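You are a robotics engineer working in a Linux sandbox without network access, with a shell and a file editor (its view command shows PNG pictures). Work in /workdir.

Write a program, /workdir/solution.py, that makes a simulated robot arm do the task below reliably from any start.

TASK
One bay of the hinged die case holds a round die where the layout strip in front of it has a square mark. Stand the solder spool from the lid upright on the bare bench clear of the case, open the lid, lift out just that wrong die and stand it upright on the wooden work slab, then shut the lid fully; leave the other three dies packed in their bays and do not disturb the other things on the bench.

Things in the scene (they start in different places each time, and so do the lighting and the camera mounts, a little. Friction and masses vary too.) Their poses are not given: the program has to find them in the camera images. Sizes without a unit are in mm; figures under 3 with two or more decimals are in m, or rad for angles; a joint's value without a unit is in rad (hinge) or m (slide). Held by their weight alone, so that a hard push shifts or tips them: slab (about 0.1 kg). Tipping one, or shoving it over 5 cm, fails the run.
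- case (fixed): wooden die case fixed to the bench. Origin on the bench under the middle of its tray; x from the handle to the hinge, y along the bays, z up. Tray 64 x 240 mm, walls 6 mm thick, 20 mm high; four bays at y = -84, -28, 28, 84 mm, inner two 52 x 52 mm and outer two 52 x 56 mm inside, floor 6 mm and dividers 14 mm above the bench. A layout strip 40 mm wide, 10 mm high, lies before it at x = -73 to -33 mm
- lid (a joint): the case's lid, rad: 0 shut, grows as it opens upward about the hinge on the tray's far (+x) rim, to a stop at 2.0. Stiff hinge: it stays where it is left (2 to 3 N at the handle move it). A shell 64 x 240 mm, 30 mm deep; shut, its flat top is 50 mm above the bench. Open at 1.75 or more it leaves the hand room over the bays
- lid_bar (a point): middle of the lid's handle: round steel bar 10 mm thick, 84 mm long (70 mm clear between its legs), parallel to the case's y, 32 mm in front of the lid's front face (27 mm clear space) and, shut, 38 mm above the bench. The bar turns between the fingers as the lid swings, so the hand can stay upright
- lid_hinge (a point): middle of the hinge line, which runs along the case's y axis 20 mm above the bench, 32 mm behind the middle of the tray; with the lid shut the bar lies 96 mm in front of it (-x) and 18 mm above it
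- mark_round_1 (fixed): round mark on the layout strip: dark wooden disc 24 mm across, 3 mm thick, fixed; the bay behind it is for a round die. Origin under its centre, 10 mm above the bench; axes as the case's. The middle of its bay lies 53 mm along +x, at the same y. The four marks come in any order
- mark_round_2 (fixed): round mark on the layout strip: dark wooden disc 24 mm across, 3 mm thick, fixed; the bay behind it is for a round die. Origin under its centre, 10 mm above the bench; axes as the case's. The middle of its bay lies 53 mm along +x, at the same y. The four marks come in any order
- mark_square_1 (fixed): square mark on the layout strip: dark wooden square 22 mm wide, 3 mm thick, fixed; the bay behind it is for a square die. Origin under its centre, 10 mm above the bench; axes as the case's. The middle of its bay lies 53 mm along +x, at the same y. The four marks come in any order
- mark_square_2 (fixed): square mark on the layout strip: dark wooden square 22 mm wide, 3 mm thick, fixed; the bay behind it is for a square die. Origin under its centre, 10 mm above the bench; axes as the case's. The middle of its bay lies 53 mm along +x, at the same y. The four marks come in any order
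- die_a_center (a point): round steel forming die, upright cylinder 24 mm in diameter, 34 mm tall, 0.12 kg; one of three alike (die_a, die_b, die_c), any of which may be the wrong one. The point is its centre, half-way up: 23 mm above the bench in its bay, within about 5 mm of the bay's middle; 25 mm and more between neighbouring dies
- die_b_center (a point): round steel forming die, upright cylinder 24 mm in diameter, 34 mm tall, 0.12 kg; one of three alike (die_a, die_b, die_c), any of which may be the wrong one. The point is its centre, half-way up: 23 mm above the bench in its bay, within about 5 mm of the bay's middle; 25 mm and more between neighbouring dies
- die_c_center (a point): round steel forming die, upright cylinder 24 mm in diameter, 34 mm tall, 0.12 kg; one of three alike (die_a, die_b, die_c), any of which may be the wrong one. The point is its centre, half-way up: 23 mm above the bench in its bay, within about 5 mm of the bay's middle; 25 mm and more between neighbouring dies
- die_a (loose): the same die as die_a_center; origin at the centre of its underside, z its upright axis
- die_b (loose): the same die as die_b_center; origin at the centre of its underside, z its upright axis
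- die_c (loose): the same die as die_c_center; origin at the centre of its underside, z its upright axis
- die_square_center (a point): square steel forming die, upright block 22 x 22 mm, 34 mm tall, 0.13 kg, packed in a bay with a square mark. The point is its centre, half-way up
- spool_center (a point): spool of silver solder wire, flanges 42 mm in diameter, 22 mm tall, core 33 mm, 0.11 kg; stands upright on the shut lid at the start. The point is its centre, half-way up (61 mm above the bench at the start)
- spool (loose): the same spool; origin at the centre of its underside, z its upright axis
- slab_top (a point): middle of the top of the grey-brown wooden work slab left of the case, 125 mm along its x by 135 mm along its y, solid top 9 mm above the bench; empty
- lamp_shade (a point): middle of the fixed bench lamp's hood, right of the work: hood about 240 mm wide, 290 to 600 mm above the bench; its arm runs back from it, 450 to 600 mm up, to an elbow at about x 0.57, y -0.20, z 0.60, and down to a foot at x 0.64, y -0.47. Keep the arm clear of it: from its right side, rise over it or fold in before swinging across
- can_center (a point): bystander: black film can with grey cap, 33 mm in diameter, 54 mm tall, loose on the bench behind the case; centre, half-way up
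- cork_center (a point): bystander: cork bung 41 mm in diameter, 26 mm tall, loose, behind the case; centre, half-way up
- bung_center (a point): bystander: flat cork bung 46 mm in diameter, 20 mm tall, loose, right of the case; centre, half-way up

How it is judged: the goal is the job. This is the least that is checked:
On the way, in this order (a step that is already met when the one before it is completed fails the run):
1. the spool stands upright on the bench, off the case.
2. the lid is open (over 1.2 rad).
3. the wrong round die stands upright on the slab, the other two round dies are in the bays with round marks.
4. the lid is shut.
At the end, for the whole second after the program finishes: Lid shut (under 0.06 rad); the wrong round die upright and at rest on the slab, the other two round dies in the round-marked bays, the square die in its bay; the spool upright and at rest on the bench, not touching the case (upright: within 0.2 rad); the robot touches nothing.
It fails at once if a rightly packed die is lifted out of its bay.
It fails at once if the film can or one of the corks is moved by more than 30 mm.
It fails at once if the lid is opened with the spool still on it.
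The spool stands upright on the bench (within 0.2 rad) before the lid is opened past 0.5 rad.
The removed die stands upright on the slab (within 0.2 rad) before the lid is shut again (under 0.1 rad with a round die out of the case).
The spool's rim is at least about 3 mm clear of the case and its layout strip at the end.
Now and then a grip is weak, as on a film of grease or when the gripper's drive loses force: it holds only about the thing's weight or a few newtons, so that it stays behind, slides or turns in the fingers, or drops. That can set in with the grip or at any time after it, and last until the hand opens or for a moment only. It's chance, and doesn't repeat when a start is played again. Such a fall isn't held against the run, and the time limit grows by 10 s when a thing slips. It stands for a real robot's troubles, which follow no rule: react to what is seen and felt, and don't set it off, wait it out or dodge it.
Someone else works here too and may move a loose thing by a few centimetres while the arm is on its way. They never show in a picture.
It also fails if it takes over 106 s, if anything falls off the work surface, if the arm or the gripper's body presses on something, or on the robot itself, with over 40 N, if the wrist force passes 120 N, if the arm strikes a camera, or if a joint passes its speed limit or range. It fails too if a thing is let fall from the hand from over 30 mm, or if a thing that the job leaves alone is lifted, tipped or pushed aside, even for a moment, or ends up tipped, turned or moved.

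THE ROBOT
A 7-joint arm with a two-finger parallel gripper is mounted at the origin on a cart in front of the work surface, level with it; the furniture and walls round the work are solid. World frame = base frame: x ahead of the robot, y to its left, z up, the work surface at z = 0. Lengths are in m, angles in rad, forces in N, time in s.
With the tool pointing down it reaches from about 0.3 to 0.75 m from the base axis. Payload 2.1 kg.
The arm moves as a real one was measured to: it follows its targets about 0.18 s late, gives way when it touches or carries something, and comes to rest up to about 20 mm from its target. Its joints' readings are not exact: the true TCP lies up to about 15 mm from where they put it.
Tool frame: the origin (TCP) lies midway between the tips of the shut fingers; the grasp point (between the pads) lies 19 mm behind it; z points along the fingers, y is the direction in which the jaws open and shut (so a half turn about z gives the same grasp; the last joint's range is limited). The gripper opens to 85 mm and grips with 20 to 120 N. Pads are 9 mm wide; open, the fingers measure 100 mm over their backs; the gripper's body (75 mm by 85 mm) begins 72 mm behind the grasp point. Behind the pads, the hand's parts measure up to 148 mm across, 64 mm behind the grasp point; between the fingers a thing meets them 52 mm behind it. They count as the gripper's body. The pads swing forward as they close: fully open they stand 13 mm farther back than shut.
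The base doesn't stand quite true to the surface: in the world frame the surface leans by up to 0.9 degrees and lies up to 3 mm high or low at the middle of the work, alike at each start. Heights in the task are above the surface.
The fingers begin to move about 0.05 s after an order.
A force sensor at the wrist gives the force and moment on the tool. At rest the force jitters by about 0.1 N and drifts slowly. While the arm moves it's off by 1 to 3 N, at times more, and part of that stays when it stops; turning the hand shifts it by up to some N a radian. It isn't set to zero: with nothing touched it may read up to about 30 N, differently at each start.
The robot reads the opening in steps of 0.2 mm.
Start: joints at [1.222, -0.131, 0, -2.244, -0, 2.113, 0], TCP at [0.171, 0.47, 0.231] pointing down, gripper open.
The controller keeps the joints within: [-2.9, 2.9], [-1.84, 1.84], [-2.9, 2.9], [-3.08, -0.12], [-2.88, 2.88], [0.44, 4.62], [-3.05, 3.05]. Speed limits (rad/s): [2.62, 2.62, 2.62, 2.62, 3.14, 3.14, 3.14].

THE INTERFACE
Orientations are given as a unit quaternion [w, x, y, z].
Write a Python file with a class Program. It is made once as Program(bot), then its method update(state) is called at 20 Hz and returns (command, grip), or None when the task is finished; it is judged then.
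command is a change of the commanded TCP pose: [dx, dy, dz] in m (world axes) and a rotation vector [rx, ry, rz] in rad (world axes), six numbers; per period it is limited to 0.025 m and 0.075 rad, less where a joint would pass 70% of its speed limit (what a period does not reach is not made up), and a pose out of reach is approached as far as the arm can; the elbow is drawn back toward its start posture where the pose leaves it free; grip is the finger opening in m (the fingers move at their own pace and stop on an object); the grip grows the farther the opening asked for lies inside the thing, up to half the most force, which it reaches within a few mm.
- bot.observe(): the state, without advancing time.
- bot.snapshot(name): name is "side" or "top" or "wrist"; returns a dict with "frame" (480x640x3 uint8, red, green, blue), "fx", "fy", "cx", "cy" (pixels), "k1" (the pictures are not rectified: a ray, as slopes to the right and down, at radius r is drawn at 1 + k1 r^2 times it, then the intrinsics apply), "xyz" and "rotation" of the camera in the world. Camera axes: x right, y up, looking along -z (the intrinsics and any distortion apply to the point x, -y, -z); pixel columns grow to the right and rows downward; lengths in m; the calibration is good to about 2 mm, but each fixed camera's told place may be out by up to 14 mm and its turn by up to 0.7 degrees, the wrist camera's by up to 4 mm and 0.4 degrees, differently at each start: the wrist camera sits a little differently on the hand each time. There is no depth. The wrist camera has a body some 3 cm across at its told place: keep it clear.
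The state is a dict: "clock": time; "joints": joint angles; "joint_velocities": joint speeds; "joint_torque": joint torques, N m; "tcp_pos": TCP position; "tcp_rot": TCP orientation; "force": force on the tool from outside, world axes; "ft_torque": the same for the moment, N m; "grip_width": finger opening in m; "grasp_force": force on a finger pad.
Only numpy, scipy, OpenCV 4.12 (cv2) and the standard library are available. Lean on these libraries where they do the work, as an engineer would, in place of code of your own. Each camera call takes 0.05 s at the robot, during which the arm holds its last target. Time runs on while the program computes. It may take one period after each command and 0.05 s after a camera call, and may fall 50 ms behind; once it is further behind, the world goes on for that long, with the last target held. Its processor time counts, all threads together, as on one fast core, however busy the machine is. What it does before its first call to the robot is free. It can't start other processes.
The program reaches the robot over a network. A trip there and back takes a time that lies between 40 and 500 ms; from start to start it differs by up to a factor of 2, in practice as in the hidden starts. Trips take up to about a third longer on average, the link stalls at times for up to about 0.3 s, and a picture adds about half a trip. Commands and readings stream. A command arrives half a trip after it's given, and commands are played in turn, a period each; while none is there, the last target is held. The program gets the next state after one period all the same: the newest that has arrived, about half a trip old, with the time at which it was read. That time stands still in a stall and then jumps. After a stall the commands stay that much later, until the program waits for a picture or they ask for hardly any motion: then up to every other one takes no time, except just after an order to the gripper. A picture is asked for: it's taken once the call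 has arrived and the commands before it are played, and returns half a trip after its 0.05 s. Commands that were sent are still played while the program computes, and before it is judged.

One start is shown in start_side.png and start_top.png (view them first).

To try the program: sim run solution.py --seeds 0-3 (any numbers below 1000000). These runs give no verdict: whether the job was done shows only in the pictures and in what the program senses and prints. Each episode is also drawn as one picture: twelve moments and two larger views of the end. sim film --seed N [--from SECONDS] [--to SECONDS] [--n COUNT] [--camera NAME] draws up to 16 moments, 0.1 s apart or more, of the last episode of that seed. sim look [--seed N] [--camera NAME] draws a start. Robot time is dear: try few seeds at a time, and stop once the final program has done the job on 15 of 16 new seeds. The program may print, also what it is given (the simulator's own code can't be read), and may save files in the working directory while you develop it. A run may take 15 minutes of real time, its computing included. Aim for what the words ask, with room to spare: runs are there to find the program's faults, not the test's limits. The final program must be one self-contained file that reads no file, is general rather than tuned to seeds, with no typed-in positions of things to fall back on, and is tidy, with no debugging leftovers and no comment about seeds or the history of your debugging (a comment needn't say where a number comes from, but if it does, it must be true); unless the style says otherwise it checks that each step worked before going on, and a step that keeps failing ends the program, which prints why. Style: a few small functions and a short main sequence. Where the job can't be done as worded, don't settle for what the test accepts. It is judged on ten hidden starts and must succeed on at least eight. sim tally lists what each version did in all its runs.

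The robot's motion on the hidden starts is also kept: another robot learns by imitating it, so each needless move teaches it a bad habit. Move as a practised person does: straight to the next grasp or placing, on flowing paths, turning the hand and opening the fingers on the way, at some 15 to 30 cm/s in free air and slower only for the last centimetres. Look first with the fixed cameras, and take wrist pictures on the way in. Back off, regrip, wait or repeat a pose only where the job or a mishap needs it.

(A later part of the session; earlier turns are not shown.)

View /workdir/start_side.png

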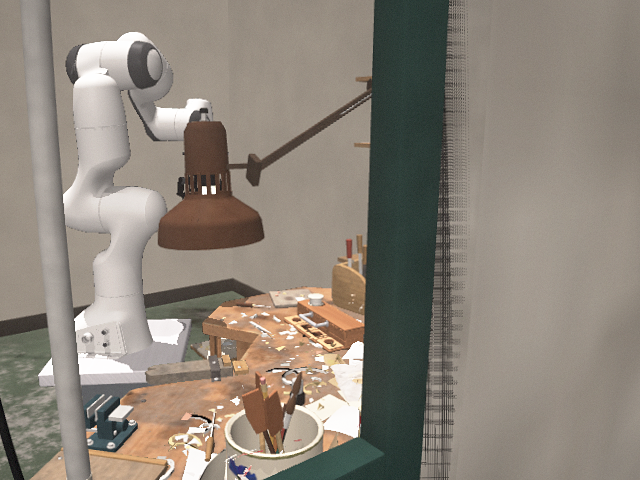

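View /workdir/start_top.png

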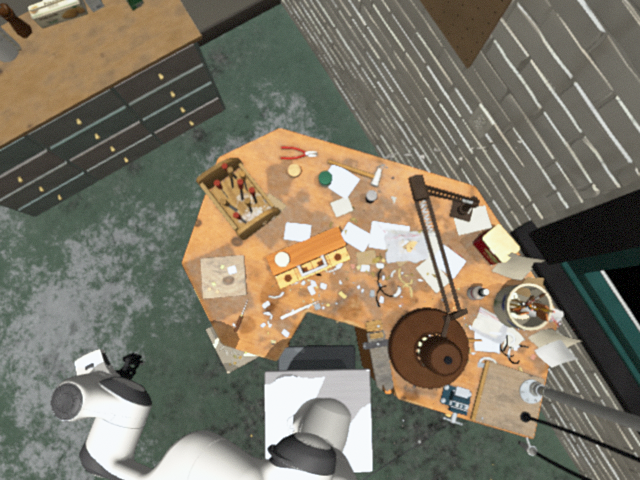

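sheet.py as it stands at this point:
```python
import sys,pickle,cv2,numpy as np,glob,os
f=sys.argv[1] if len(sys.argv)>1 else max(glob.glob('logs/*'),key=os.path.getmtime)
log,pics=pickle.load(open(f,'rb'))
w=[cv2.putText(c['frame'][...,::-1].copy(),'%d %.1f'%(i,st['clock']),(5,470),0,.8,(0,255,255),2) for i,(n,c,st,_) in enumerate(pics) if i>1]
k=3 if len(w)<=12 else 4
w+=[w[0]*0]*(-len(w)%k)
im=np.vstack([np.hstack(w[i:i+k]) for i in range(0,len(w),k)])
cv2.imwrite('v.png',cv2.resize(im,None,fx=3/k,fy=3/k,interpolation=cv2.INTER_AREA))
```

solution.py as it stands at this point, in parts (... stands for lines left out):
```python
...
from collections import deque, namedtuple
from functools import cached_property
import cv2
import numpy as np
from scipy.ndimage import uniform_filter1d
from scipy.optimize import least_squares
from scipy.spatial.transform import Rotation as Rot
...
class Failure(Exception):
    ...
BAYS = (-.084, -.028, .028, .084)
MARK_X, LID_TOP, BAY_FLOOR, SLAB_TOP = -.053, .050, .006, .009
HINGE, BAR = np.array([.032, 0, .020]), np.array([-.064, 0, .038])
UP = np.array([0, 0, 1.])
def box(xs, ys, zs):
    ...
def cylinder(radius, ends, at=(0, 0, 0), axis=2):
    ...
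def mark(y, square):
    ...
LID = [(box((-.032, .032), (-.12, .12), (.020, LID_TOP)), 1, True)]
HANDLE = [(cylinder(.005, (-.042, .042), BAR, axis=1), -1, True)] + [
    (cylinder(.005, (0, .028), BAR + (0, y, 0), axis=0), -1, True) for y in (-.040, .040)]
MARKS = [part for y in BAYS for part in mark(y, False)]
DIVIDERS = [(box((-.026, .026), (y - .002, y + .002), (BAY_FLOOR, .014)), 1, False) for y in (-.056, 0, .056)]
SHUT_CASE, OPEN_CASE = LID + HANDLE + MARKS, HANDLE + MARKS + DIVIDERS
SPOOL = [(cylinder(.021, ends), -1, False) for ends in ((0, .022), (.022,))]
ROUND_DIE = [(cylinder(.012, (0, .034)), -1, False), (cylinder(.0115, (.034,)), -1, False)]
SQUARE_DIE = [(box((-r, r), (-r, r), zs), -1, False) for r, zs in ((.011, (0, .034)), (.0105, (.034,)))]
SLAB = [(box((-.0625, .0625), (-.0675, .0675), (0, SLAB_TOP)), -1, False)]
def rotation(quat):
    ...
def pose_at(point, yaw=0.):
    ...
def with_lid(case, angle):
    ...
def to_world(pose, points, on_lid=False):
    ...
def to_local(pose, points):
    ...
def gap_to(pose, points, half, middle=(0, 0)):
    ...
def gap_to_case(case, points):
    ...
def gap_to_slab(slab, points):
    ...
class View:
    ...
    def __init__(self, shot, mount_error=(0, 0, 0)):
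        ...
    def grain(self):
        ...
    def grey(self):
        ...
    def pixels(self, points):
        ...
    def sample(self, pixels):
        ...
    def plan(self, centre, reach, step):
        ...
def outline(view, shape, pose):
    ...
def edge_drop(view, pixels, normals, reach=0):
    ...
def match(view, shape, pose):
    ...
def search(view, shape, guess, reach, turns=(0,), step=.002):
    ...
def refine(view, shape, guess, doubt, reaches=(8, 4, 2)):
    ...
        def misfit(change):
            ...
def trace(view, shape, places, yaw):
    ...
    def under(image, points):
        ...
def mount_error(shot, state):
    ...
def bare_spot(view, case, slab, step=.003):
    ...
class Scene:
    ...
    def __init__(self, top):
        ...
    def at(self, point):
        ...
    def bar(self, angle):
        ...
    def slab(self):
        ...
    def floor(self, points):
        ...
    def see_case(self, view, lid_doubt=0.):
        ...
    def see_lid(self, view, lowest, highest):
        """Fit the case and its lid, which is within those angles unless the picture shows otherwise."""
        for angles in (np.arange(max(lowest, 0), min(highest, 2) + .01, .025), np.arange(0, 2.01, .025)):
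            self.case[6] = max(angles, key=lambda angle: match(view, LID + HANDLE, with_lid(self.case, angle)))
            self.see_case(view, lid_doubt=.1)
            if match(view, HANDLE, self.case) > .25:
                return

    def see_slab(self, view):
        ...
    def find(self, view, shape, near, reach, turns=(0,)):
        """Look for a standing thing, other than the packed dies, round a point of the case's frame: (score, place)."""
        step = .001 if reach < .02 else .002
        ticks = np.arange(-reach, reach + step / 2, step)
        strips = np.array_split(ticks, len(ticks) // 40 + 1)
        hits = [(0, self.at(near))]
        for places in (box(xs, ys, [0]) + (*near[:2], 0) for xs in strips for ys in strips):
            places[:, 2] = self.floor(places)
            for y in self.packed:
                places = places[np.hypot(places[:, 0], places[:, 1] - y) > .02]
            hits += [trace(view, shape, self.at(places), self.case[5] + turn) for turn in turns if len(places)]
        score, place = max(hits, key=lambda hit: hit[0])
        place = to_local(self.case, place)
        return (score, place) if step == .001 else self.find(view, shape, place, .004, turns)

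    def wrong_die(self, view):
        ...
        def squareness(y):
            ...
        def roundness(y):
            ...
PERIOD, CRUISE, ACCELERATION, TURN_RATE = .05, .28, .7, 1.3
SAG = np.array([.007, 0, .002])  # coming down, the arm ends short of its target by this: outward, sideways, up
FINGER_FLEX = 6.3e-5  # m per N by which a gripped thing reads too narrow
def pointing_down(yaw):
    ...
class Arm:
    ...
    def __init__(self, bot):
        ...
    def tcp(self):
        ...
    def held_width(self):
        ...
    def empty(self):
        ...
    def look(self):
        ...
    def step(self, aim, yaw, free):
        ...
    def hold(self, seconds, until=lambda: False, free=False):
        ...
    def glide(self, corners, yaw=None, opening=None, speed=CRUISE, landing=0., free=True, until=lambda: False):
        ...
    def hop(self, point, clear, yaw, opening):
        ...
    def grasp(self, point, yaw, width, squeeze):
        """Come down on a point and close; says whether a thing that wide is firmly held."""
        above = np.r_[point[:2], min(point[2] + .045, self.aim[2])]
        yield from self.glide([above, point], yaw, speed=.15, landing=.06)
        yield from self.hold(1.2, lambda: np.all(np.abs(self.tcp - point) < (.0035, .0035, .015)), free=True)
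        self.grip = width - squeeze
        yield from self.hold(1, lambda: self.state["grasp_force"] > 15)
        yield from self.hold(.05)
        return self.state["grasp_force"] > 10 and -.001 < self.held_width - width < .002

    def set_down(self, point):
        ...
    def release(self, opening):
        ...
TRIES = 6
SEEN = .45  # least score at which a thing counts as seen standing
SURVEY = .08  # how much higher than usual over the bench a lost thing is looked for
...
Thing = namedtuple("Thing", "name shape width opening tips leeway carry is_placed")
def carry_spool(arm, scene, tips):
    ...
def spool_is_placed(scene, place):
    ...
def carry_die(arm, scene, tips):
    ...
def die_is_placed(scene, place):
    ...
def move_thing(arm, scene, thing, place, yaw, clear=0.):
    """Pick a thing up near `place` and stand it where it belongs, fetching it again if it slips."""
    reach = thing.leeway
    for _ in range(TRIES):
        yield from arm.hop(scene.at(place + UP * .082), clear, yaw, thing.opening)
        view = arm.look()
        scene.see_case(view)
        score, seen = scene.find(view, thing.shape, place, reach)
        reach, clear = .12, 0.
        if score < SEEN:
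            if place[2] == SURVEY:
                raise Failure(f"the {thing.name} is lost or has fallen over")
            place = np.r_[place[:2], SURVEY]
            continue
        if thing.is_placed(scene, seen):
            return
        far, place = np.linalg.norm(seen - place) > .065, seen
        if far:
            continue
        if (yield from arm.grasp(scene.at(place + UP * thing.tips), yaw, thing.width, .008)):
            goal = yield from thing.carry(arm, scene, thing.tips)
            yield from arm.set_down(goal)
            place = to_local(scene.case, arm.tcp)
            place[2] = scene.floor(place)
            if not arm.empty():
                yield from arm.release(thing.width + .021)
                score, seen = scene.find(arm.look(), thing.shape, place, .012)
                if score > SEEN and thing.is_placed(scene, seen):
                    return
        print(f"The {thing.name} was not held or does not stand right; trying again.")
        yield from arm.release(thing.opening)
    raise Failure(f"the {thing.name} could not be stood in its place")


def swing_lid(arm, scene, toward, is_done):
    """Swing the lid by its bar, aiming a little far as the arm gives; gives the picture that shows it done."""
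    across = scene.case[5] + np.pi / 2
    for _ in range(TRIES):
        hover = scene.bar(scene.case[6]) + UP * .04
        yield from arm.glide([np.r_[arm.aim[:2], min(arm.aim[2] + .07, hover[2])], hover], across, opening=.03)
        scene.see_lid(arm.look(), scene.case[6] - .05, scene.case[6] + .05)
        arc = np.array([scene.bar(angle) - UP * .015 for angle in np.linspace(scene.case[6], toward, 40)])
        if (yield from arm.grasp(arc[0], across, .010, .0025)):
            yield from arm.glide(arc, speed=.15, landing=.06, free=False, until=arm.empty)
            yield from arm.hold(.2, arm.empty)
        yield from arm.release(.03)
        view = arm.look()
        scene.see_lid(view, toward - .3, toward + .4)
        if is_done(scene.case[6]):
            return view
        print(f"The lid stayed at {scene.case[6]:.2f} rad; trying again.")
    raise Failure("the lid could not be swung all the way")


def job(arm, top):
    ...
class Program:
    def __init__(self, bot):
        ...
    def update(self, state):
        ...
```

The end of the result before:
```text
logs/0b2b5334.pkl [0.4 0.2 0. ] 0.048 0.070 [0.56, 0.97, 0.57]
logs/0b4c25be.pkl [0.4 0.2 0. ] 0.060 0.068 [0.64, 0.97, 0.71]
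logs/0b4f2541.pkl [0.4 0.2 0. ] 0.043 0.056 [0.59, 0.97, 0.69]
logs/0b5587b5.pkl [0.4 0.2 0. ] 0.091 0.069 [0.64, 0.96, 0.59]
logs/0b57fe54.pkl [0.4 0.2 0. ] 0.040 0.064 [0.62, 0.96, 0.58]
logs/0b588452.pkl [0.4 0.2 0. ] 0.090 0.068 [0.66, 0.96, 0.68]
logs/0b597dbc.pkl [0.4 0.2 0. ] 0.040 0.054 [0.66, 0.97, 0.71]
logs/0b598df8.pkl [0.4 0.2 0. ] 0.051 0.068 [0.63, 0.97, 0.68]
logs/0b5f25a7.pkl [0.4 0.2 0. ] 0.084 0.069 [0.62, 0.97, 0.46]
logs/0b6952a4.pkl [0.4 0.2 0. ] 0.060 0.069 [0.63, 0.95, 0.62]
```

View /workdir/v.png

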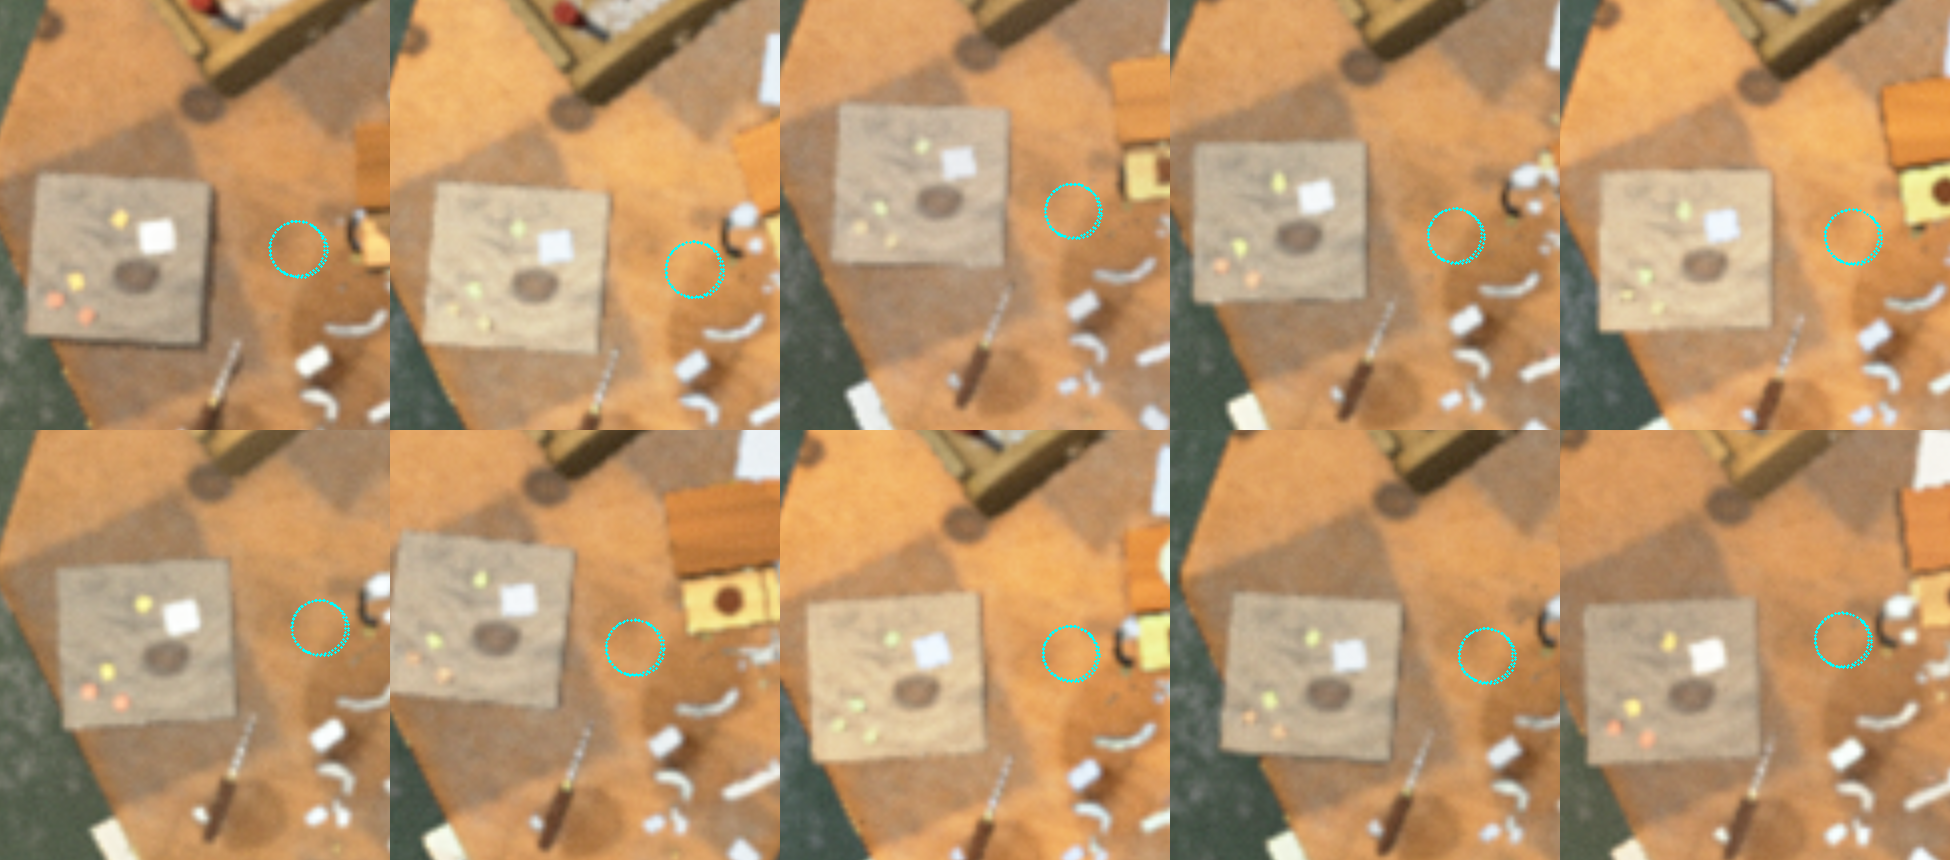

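```bash
cd /workdir; cat > inject.py <<'E'

_P0 = Program
class Program(_P0):
    n = 0; t = 0; was = False
    def update(s, st):
        r = _P0.update(s, st)
        if r is None: return r
        on = st['grasp_force'] > 15
        if on and not s.was and s.t > 30: s.n += 1; s.t = 0; s.w = st['grip_width'] + 6.3e-5 * st['grasp_force']
        s.was = on; s.t += 1
        if s.n in DROPS and DROPS[s.n] <= s.t < DROPS[s.n] + (12 if s.w < .015 else 5):
            if s.t == DROPS[s.n]: print('%.1f INJECT' % st['clock'], s.n)
            return r[0], max(r[1], s.w + .002)
        return r
E
cat > drop.sh <<'E'
(cat solution.py spy.py; echo "DROPS=$2"; cat inject.py wrap.py) > devdrop.py; sim run devdrop.py --seeds $1
E
sh drop.sh 14 "{1:18,3:4,5:24,7:14}" | grep -v "  case"; python3 sheet.py
```

View /workdir/v.png

```text
seed 14: ran (33.17 s, 0.57 s of it while the program computed)
  peaks (forces smoothed over 0.04 s; joint_speed as a share of its limit): {'wrist_N': 15.67, 'joint_speed': 0.57}
  printed:
      find spool [ -5.9 -41.6  50. ] 0.93
    4.7 GRASP True [1.  1.9 0.6] w 41.2 f 60 trim [9.1 0.5 2. ]
    5.5 INJECT 1
    6.0 DOWN [52.7  2.  72. ] 33.1
    The spool was not held or does not stand right; trying again.
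      find spool [  5. 100.  50.] 0.90
      find spool [ 1. 96. 50.] 0.92
    9.4 GRASP True [ 3.8 -1.1  1.1] w 40.5 f 60 trim [ 4.6 -3.6  2. ]
    11.4 DOWN [-0.6  1.7  0.8] 40.4
      find spool [-61.8 167.    0. ] 0.89
      marks 0.32 handle 0.54
    14.3 GRASP True [-0.7 -0.1 -0. ] w 9.7 f 26 trim [ 5.7 -0.7  2. ]
    14.4 INJECT 3
      marks 0.42 handle 0.48
      find round [  2. -29.   6.] 0.70
      find square [  1. -23.   6.] 0.44
      find round [-1. 28.  6.] 0.50
      find square [ 1. 29.  6.] 0.70
      wrong -0.028 [-0.23  0.29  0.29 -0.14]
      find round [  1. -28.   6.] 0.68
    19.4 GRASP True [0.2 0.2 0.7] w 24.1 f 62 trim [2.3 0.7 2. ]
      slab [  4.6 274.3   3.9] 0.53
    22.5 DOWN [-2.8  1.4  1.4] 24.2
      find round [  4.4 277.6  12.9] 0.68
      marks 0.45 handle 0.50
    25.8 GRASP True [ 1.2 -1.  -1.8] w 9.7 f 26 trim [5.5 1.  2. ]
    26.9 INJECT 5
      marks 0.11 handle 0.28
    The lid stayed at 0.27 rad; trying again.
      marks 0.36 handle 0.57
    30.0 GRASP True [-0.1 -0.1  0.6] w 9.7 f 26 trim [1.8 0.9 2. ]
      marks 0.25 handle 0.53
    log /workdir/logs/0b369a62.pkl t 31.725
seed 14 drawn, picture: /workdir/pics/film_17_14.png
1 run
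```

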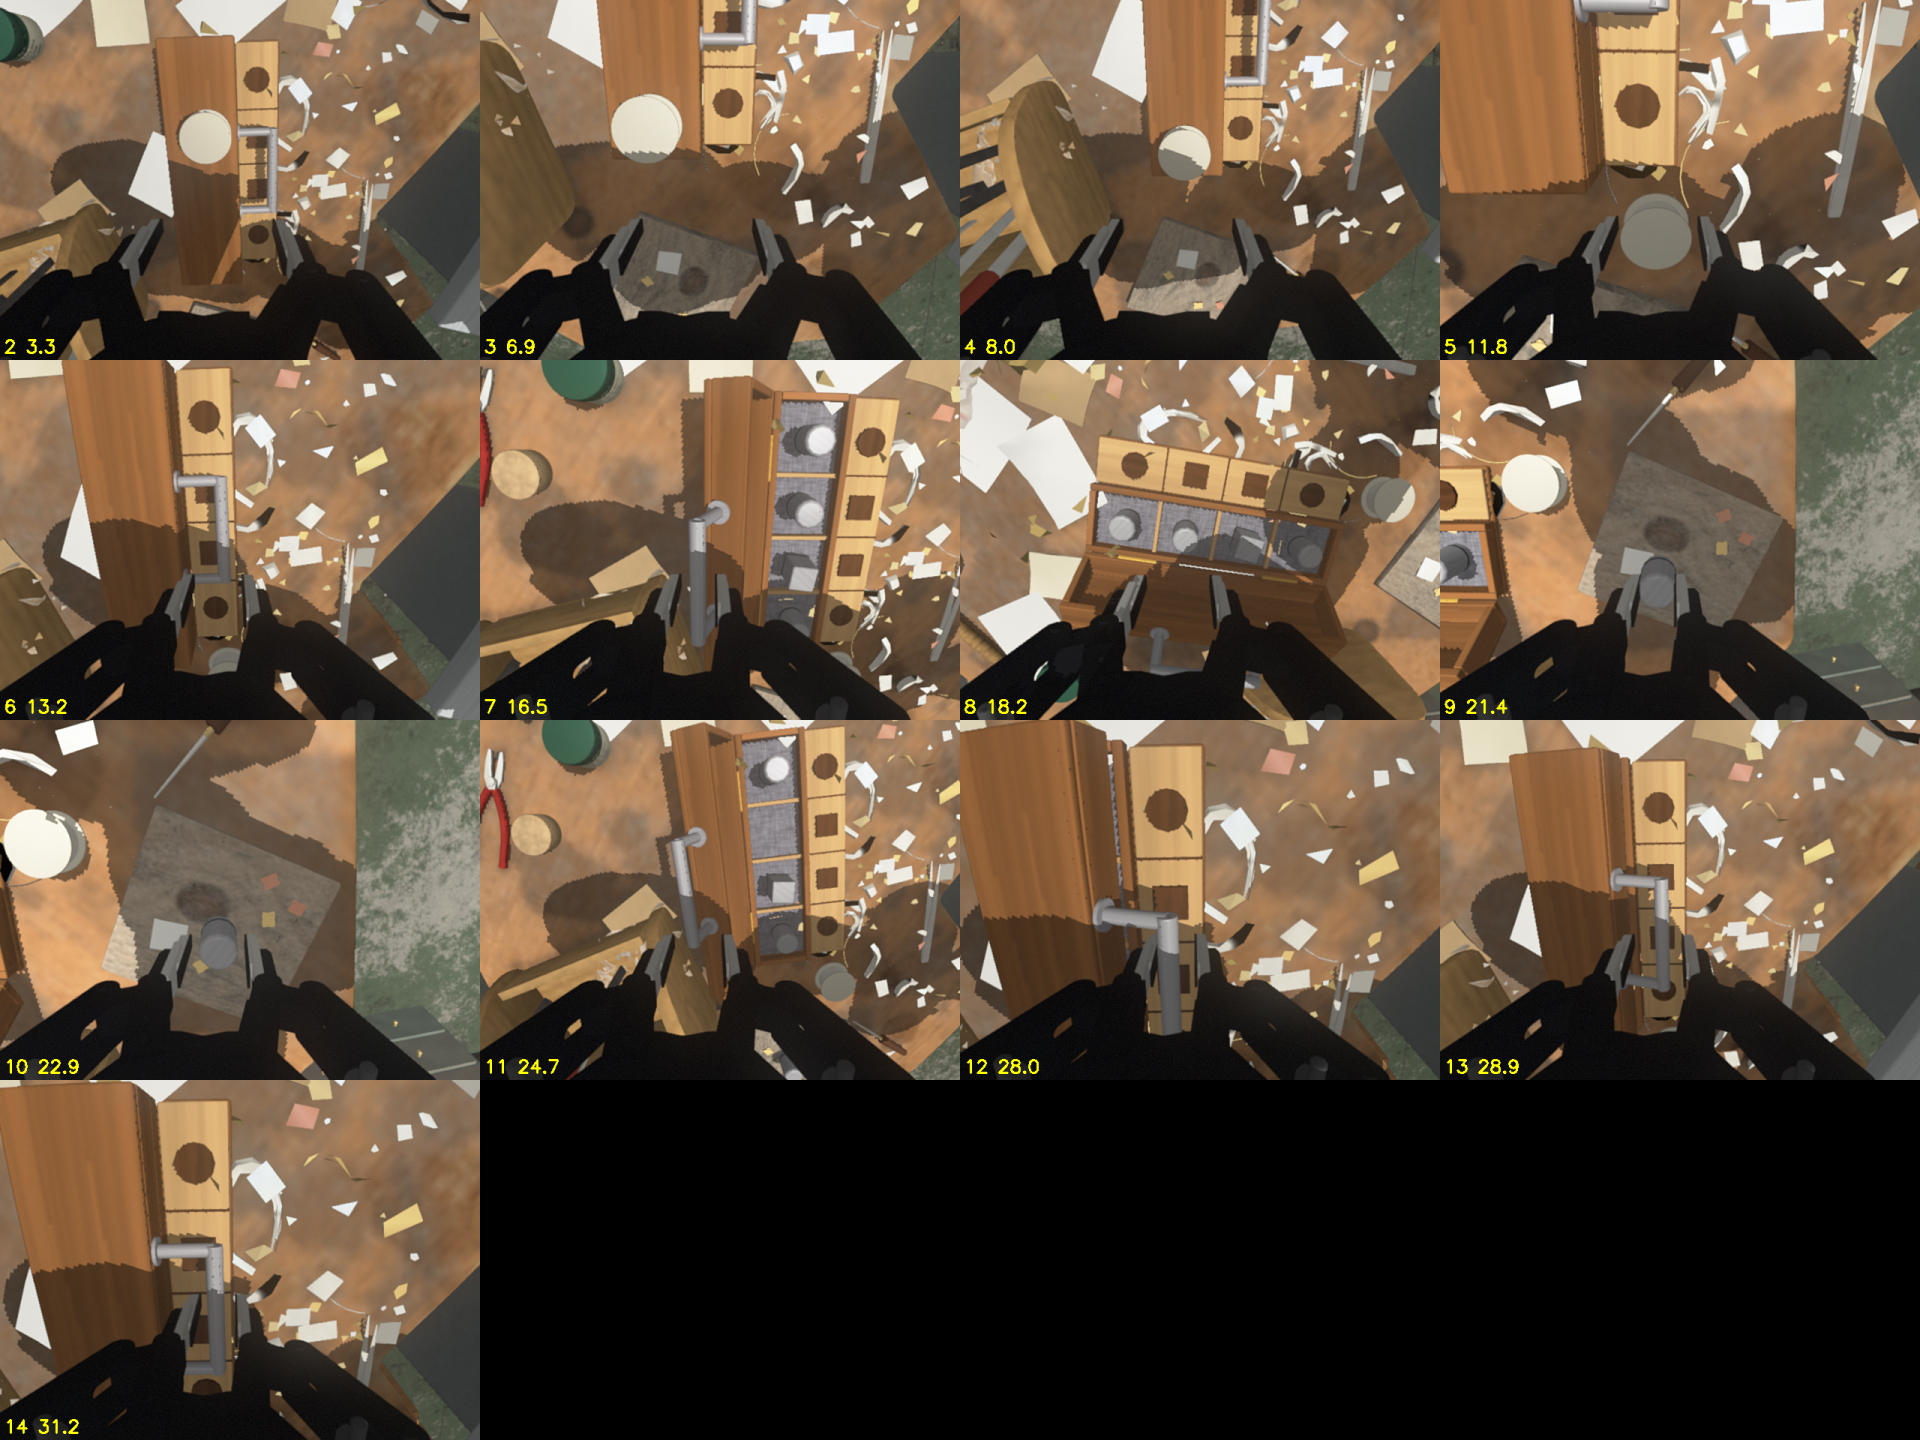

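```bash
cd /workdir; python3 - <<'E'
s=open('solution.py').read()
def rep(a,b):
    global s
    assert a in s,a
    s=s.replace(a,b)
rep("above = np.r_[point[:2], min(point[2] + .045, self.aim[2])]","above = np.r_[point[:2], np.clip(point[2] + .045, self.aim[2] - .04, self.aim[2])]")
rep("np.linalg.norm(seen - place) > .065","np.linalg.norm((seen - place)[:2]) > .065")
rep('''            place = to_local(scene.case, arm.tcp)
            place[2] = scene.floor(place)
''','''            place = np.r_[to_local(scene.case, arm.tcp)[:2], place[2]]
''')
rep('''"""Fit the case and its lid, which is within those angles unless the picture shows otherwise."""''','''"""Fit the case and its lid, trying the given angles first; says whether the handle was made out."""''')
rep('''            if match(view, HANDLE, self.case) > .25:
                return
''','''            if match(view, HANDLE, self.case) > .25:
                return True
        return False
''')
rep('''        scene.see_lid(arm.look(), scene.case[6] - .05, scene.case[6] + .05)
''','''        view = arm.look()
        if not scene.see_lid(view, scene.case[6] - .05, scene.case[6] + .05):
            raise Failure("the wrist camera does not show the lid's handle")
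        if is_done(scene.case[6]):
            return view
''')
rep('''        scene.see_lid(view, toward - .3, toward + .4)
        if is_done(scene.case[6]):''','''        if scene.see_lid(view, toward - .3, toward + .4) and is_done(scene.case[6]):''')
rep('''        hits = [(0, self.at(near))]
''','''        hits = [(0, self.at(near))]
''')
open('solution.py','w').write(s)
E
sh drop.sh 10 "{3:4,4:26}" | grep -v "  case"; python3 sheet.py; cp v.png w.png;  sh drop.sh 12 "{3:32}" | grep -v "  case"; python3 sheet.py
```

View /workdir/w.png

```text
seed 10: ran (30.89 s, 0.81 s of it while the program computed)
  peaks (forces smoothed over 0.04 s; joint_speed as a share of its limit): {'wrist_N': 16.92, 'joint_speed': 0.59}
  printed:
      find spool [ 1.8 57.3 50. ] 0.92
    4.4 GRASP True [0.9 1.5 0.8] w 41.0 f 60 trim [8.7 0.2 2. ]
    6.7 DOWN [ 1.7 -0.6  0. ] 41.0
      find spool [-72.1 181.4  -0. ] 0.86
      marks 0.41 handle 0.58
    9.5 GRASP True [-0.7 -0.2  0.2] w 9.7 f 25 trim [ 6.3 -0.9  2. ]
      marks 0.60 handle 0.50
      find round [ -3. -87.   6.] 0.52
      find square [ -3. -86.   6.] 0.76
      find round [ -2. -30.   6.] 0.70
      find square [ -3. -23.   6.] 0.46
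      wrong -0.028 [ 0.25  0.31 -0.39 -0.32]
      find round [ -3. -29.   6.] 0.71
    14.3 GRASP True [-0.8 -0.6  1.1] w 24.1 f 62 trim [ 1.7 -0.1  2. ]
    14.4 INJECT 3
    14.9 DOWN [ 128.3 -330.7   32.8] 16.2
    The die was not held or does not stand right; trying again.
      find round [ -1.1 -32.6   6. ] 0.70
    17.1 GRASP True [-2.1 -0.   0.4] w 24.1 f 62 trim [ 5.4 -2.9  2. ]
    18.3 INJECT 4
    18.8 DOWN [ 45.6 -96.6  48.1] 16.2
    The die was not held or does not stand right; trying again.
      find round [-75.4 266.5   9. ] 0.49
    22.1 GRASP False [3.5 0.5 0.4] w 16.1 f 0 trim [ 2.5 -3.2  2. ]
    The die was not held or does not stand right; trying again.
      find round [-17.4 304.5  -0. ] 0.41
      find round [-85.4 292.5   9. ] 0.60
      marks 0.66 handle 0.55
    26.8 GRASP True [ 1.4  0.4 -1.7] w 9.7 f 25 trim [ 4.  -0.2  2. ]
      marks 0.23 handle 0.52
    log /workdir/logs/0b6952a4.pkl t 29.4833
seed 10 drawn, picture: /workdir/pics/film_18_10.png
1 run
seed 12: ran (34.91 s, 0.88 s of it while the program computed)
  peaks (forces smoothed over 0.04 s; joint_speed as a share of its limit): {'wrist_N': 13.63, 'joint_speed': 0.41}
  printed:
      find spool [  0.8 -26.6  50. ] 0.94
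    4.7 GRASP True [0.6 1.3 0.2] w 41.2 f 60 trim [8.3 0.1 2. ]
    7.3 DOWN [0.6 0.2 1.3] 41.1
      find spool [ -5.7 213.1   0. ] 0.94
      marks 0.45 handle 0.57
    10.4 GRASP True [-0.6  0.4  0.5] w 9.7 f 25 trim [ 6.3 -1.2  2. ]
      marks 0.61 handle 0.40
      find round [  3. -29.   6.] 0.77
      find square [  3. -29.   6.] 0.49
      find round [-5. 25.  6.] 0.48
      find square [-3. 26.  6.] 0.78
      wrong -0.028 [-0.35  0.34  0.36 -0.32]
      find round [  2. -29.   6.] 0.71
    15.4 GRASP True [ 0.7 -0.5  0.9] w 24.1 f 62 trim [3.3 0.1 2. ]
    16.9 INJECT 3
    17.4 DOWN [  9.1 -46.1  45.6] 16.9
    The die was not held or does not stand right; trying again.
      find round [-20.6 298.8   9. ] 0.61
    20.6 GRASP False [1.9 0.4 2. ] w 16.1 f 0 trim [ 1.9 -0.2  2. ]
    The die was not held or does not stand right; trying again.
      find round [-25.6 299.8   9. ] 0.55
    23.5 GRASP False [-4.4 -1.8  1.1] w 16.1 f 0 trim [-0.9  1.3  2. ]
    The die was not held or does not stand right; trying again.
      find round [-26.6 299.8   9. ] 0.50
    27.0 GRASP False [-0.1 -0.1  3.4] w 16.1 f 0 trim [6.5 0.7 2. ]
    The die was not held or does not stand right; trying again.
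      find round [-25.6 299.8   9. ] 0.56
    29.8 GRASP False [-1.4 -0.9  1.2] w 16.1 f 0 trim [-0.4  0.7  2. ]
    The die was not held or does not stand right; trying again.
      find round [-26.6 299.8   9. ] 0.52
    33.3 GRASP False [-0.4 -0.2  3.4] w 16.1 f 0 trim [6.2 0.7 2. ]
    The die was not held or does not stand right; trying again.
    Stopped: the die could not be stood in its place
    log /workdir/logs/0b5587b5.pkl t 33.45
seed 12 drawn, picture: /workdir/pics/film_19_12.png
1 run
```

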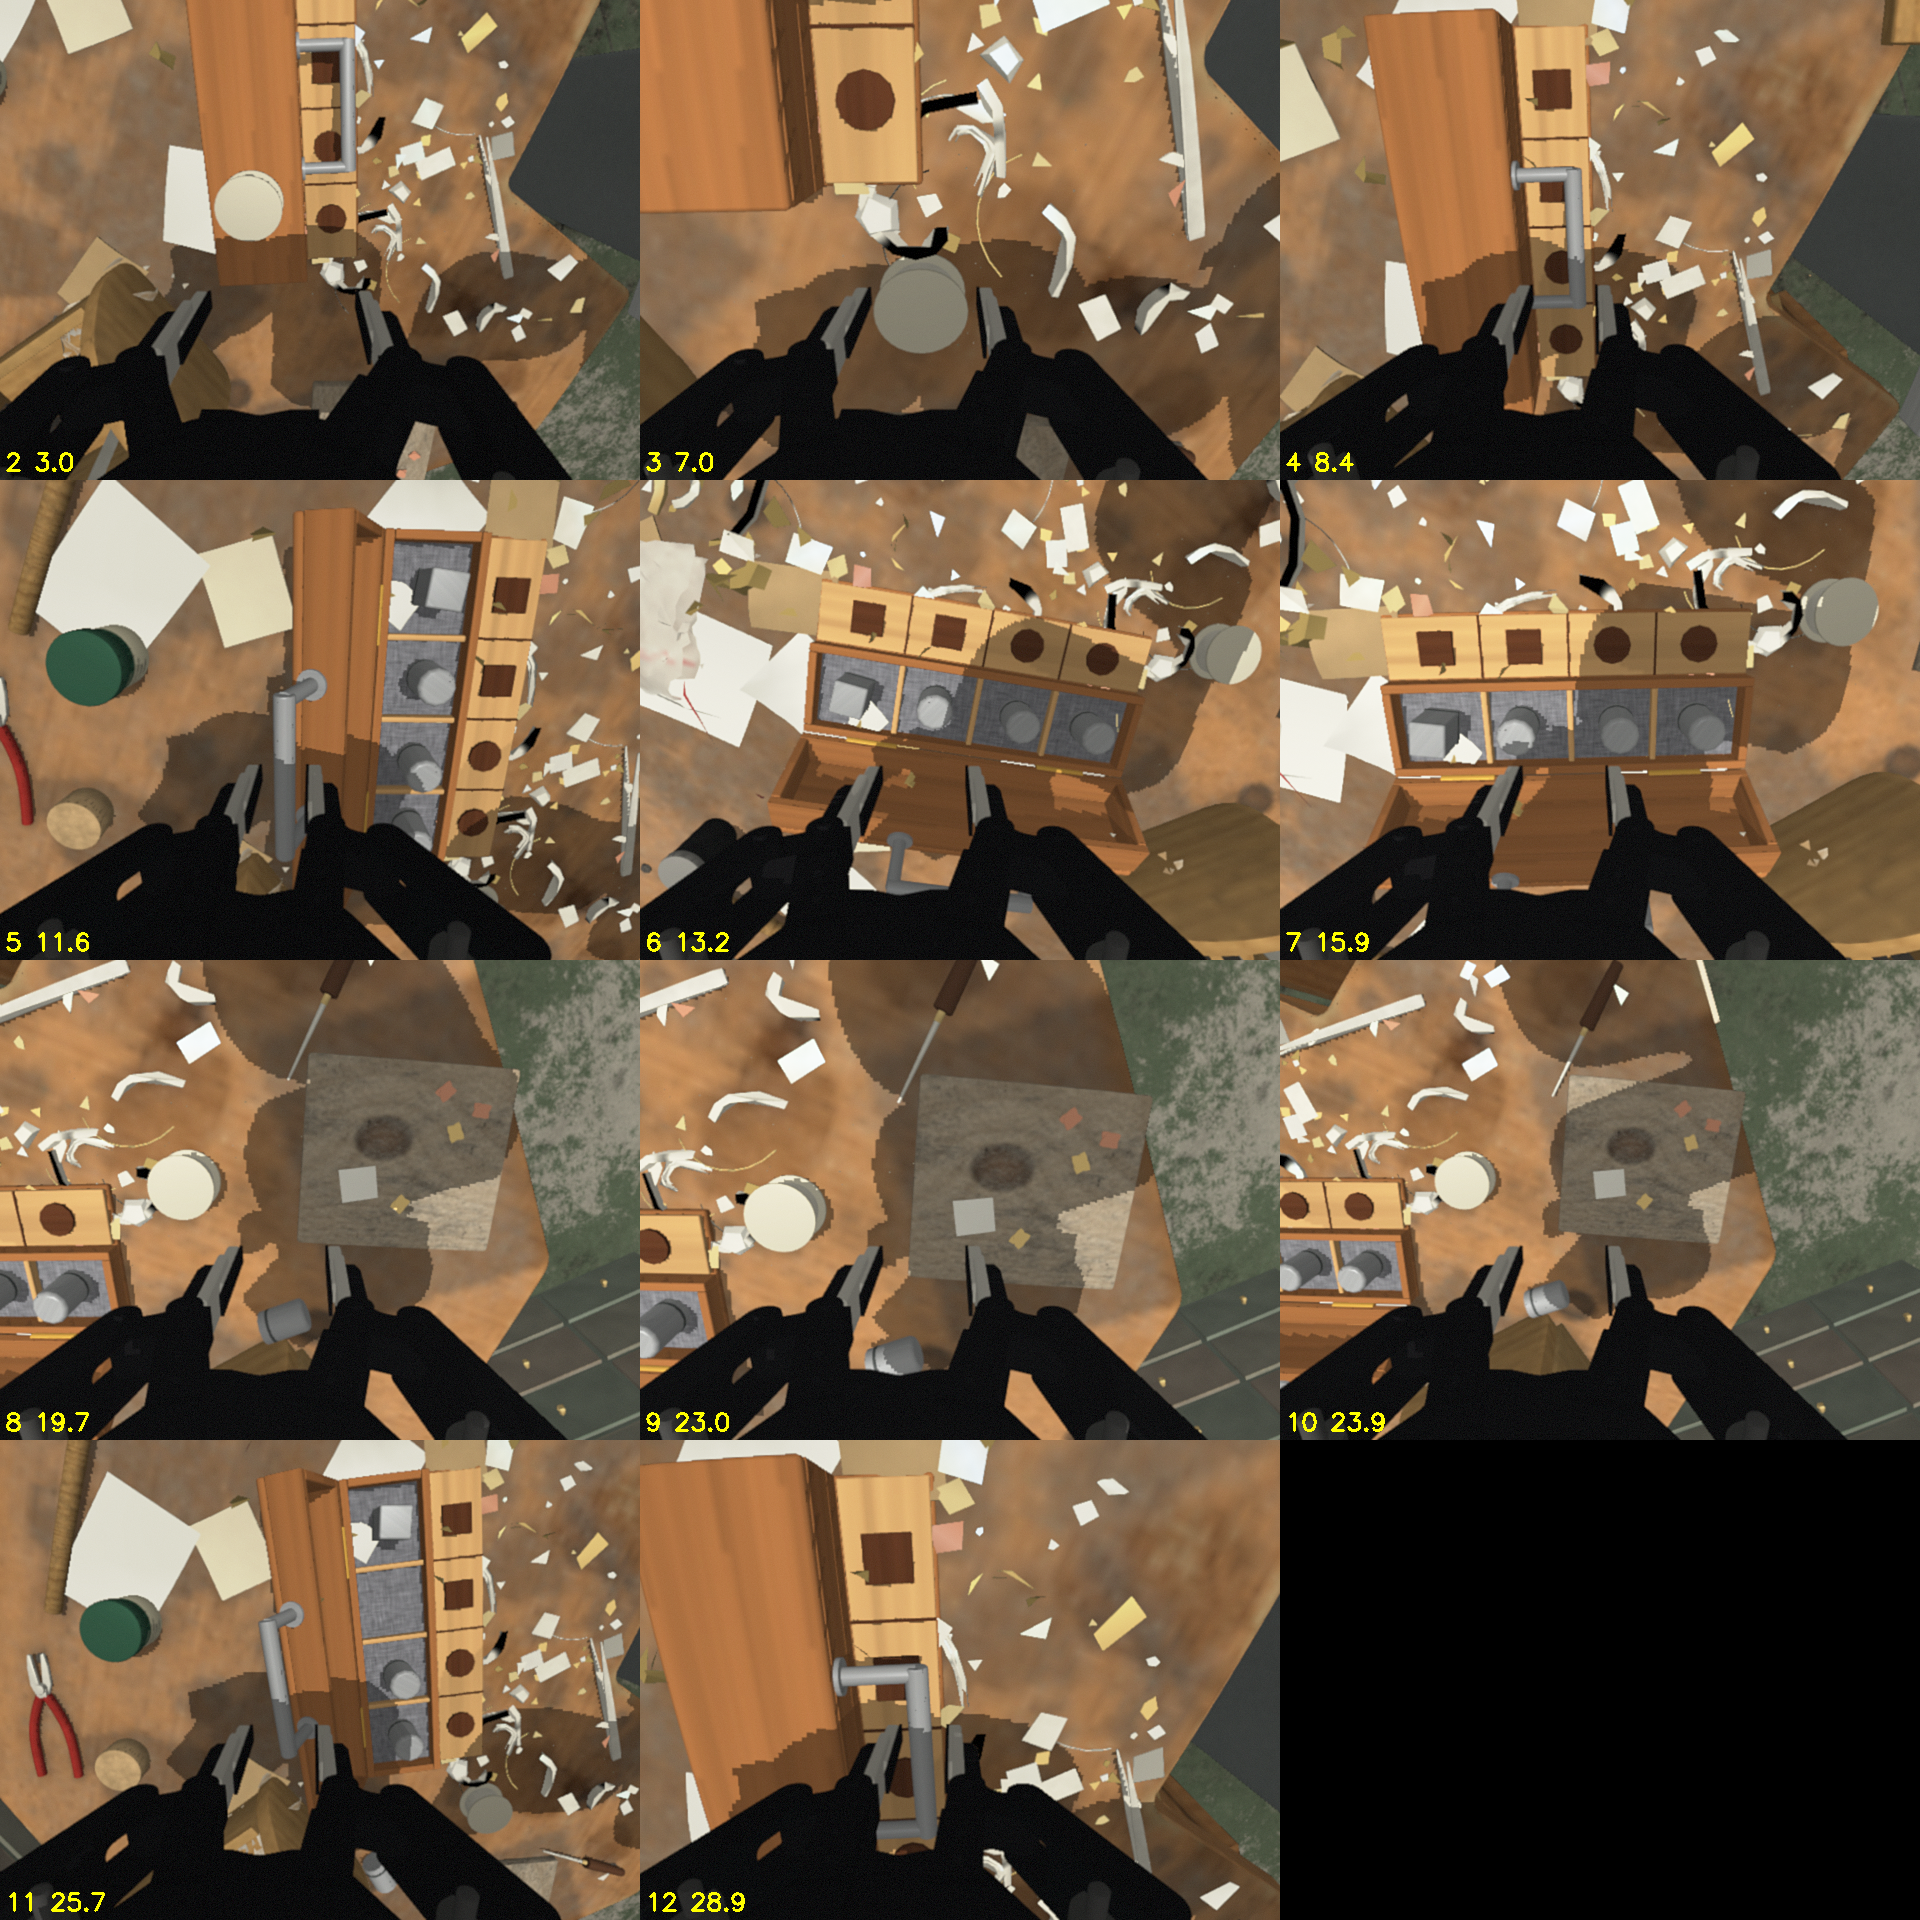

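View /workdir/v.png

```bash
cd /workdir; cp logs/0b6952a4.pkl dropA.pkl; cp logs/0b5587b5.pkl dropB.pkl; sim tally | tail -4
```

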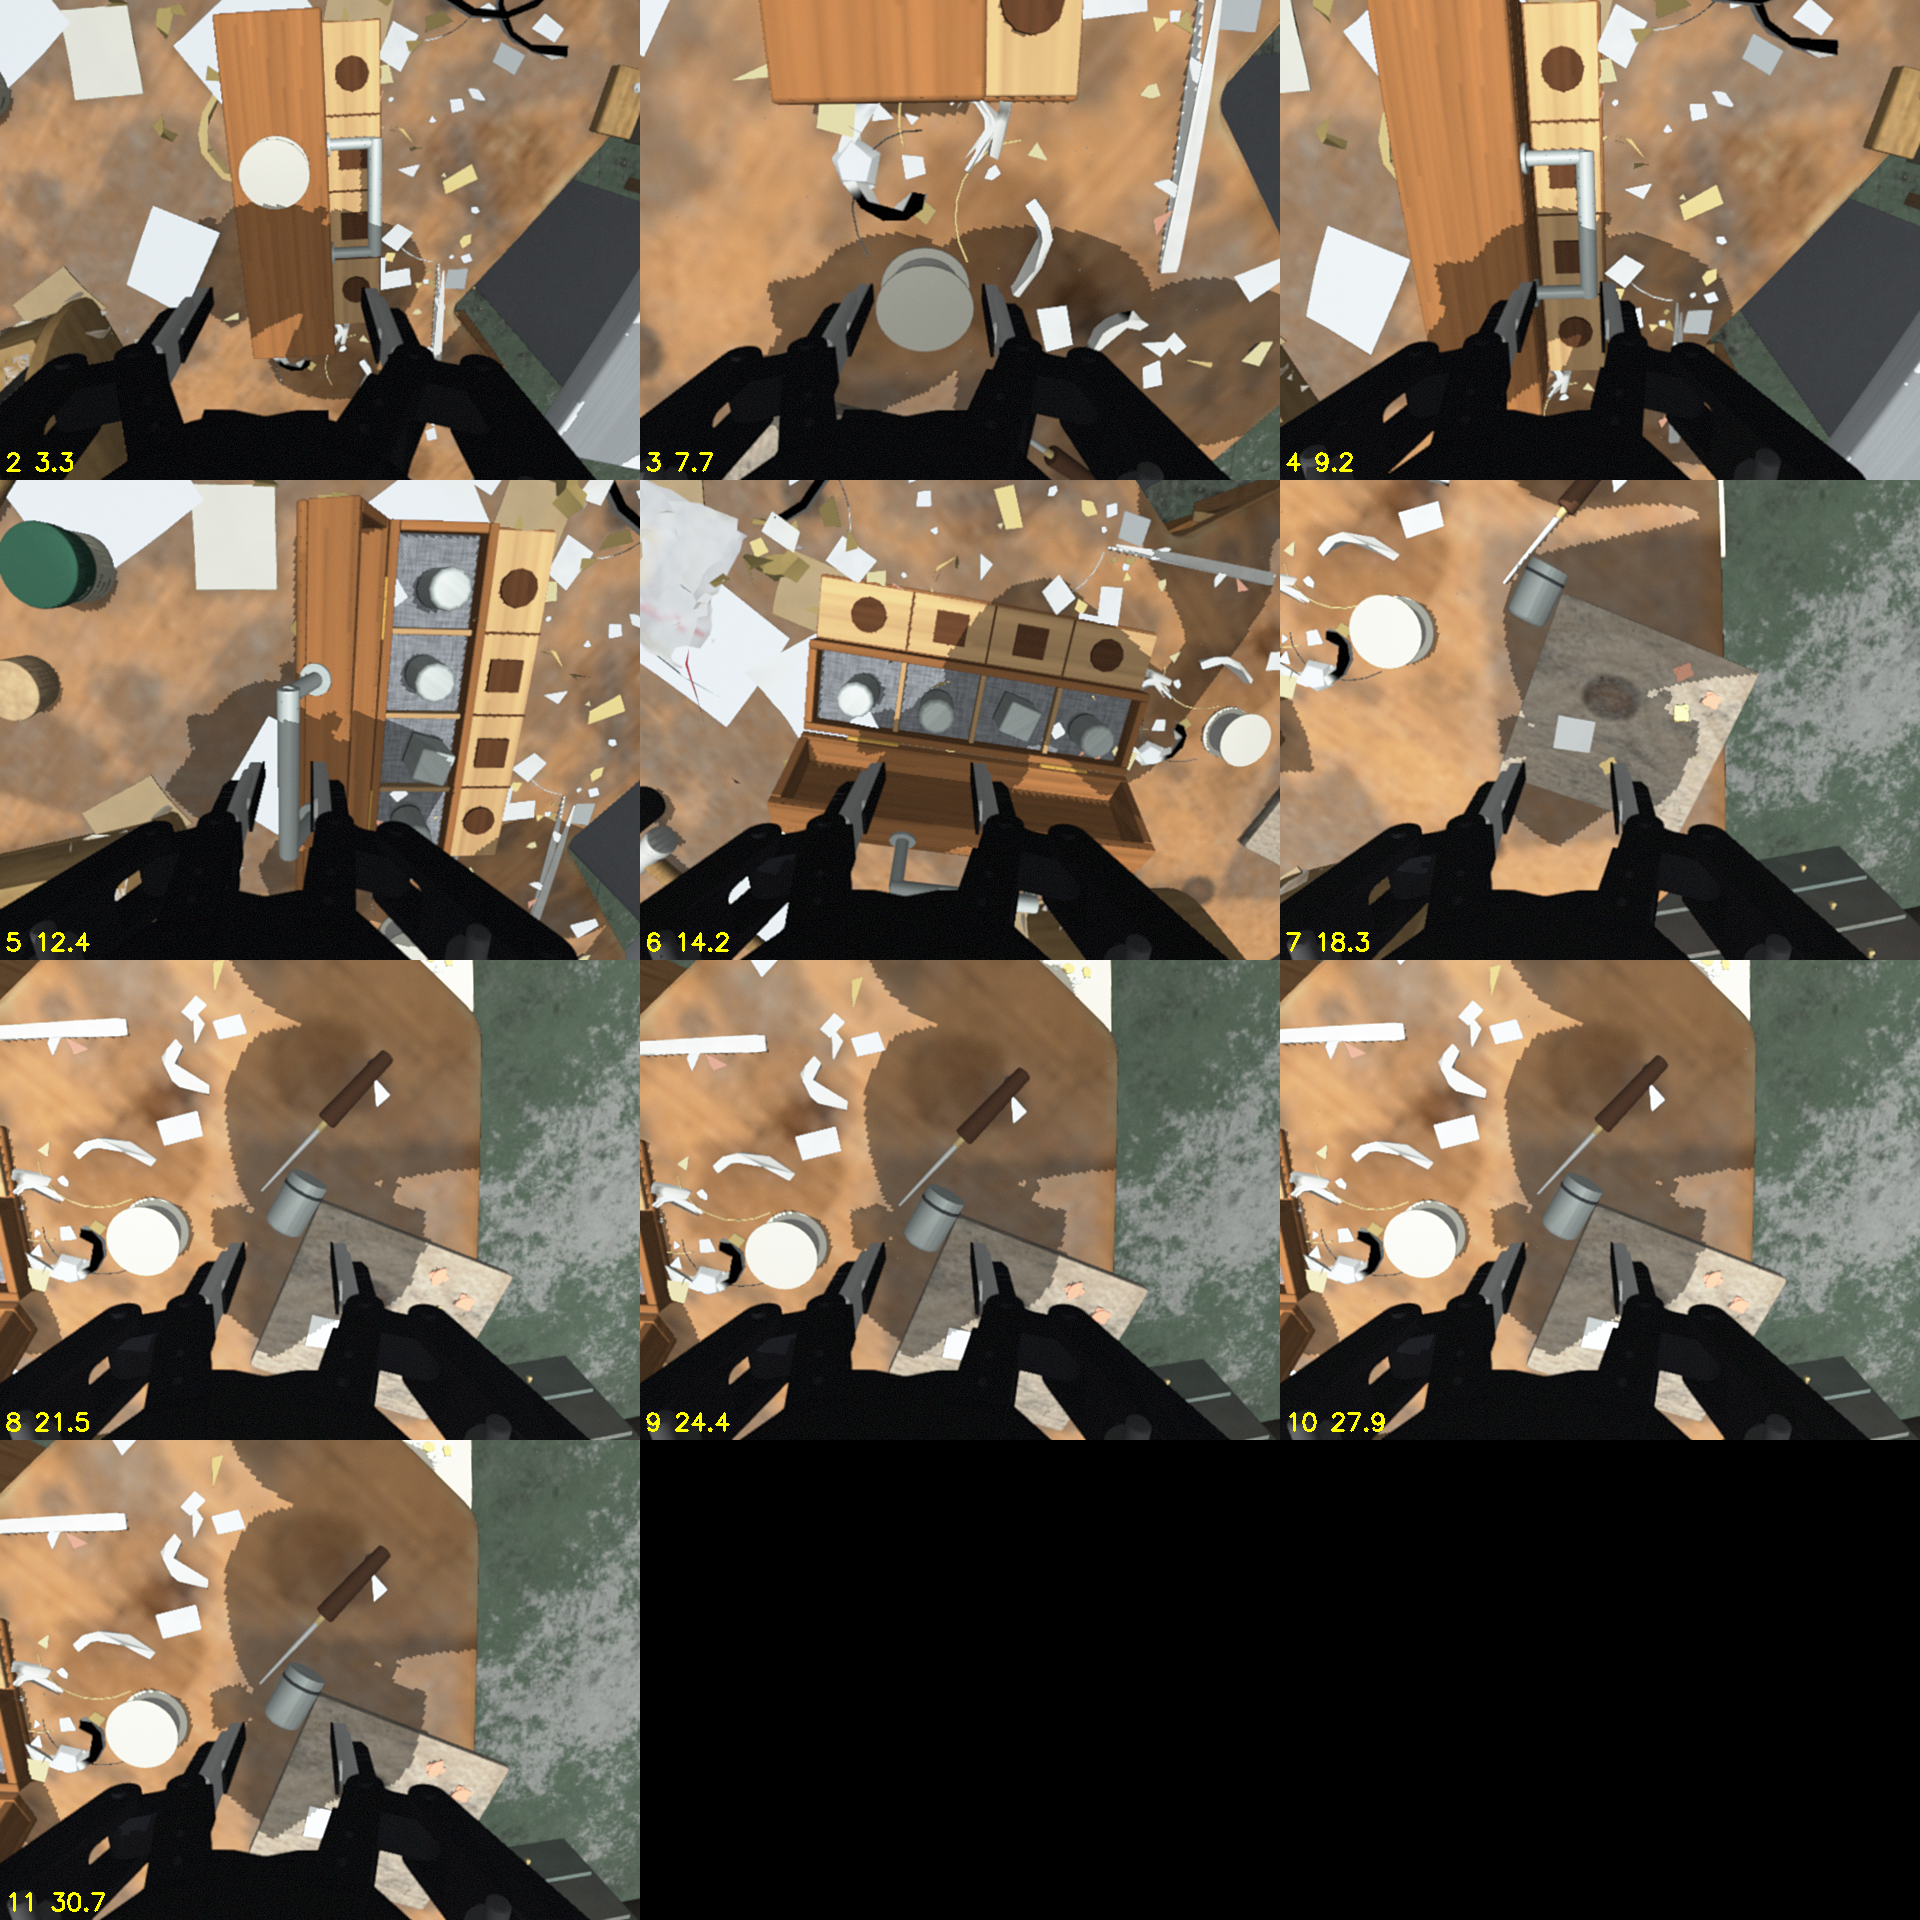

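```text
version 7, devdrop.py: 1 runs, on seeds 14; peak wrist force 16 N, highest fall 12 mm, largest shift of a thing to be left alone 0 mm
version 8, devdrop.py: 1 runs, on seeds 10; peak wrist force 17 N, highest fall 44 mm, largest shift of a thing to be left alone 0 mm
version 9, devdrop.py: 1 runs, on seeds 12; peak wrist force 14 N, highest fall 29 mm, largest shift of a thing to be left alone 0 mm
The program as it stands hasn't run.
```

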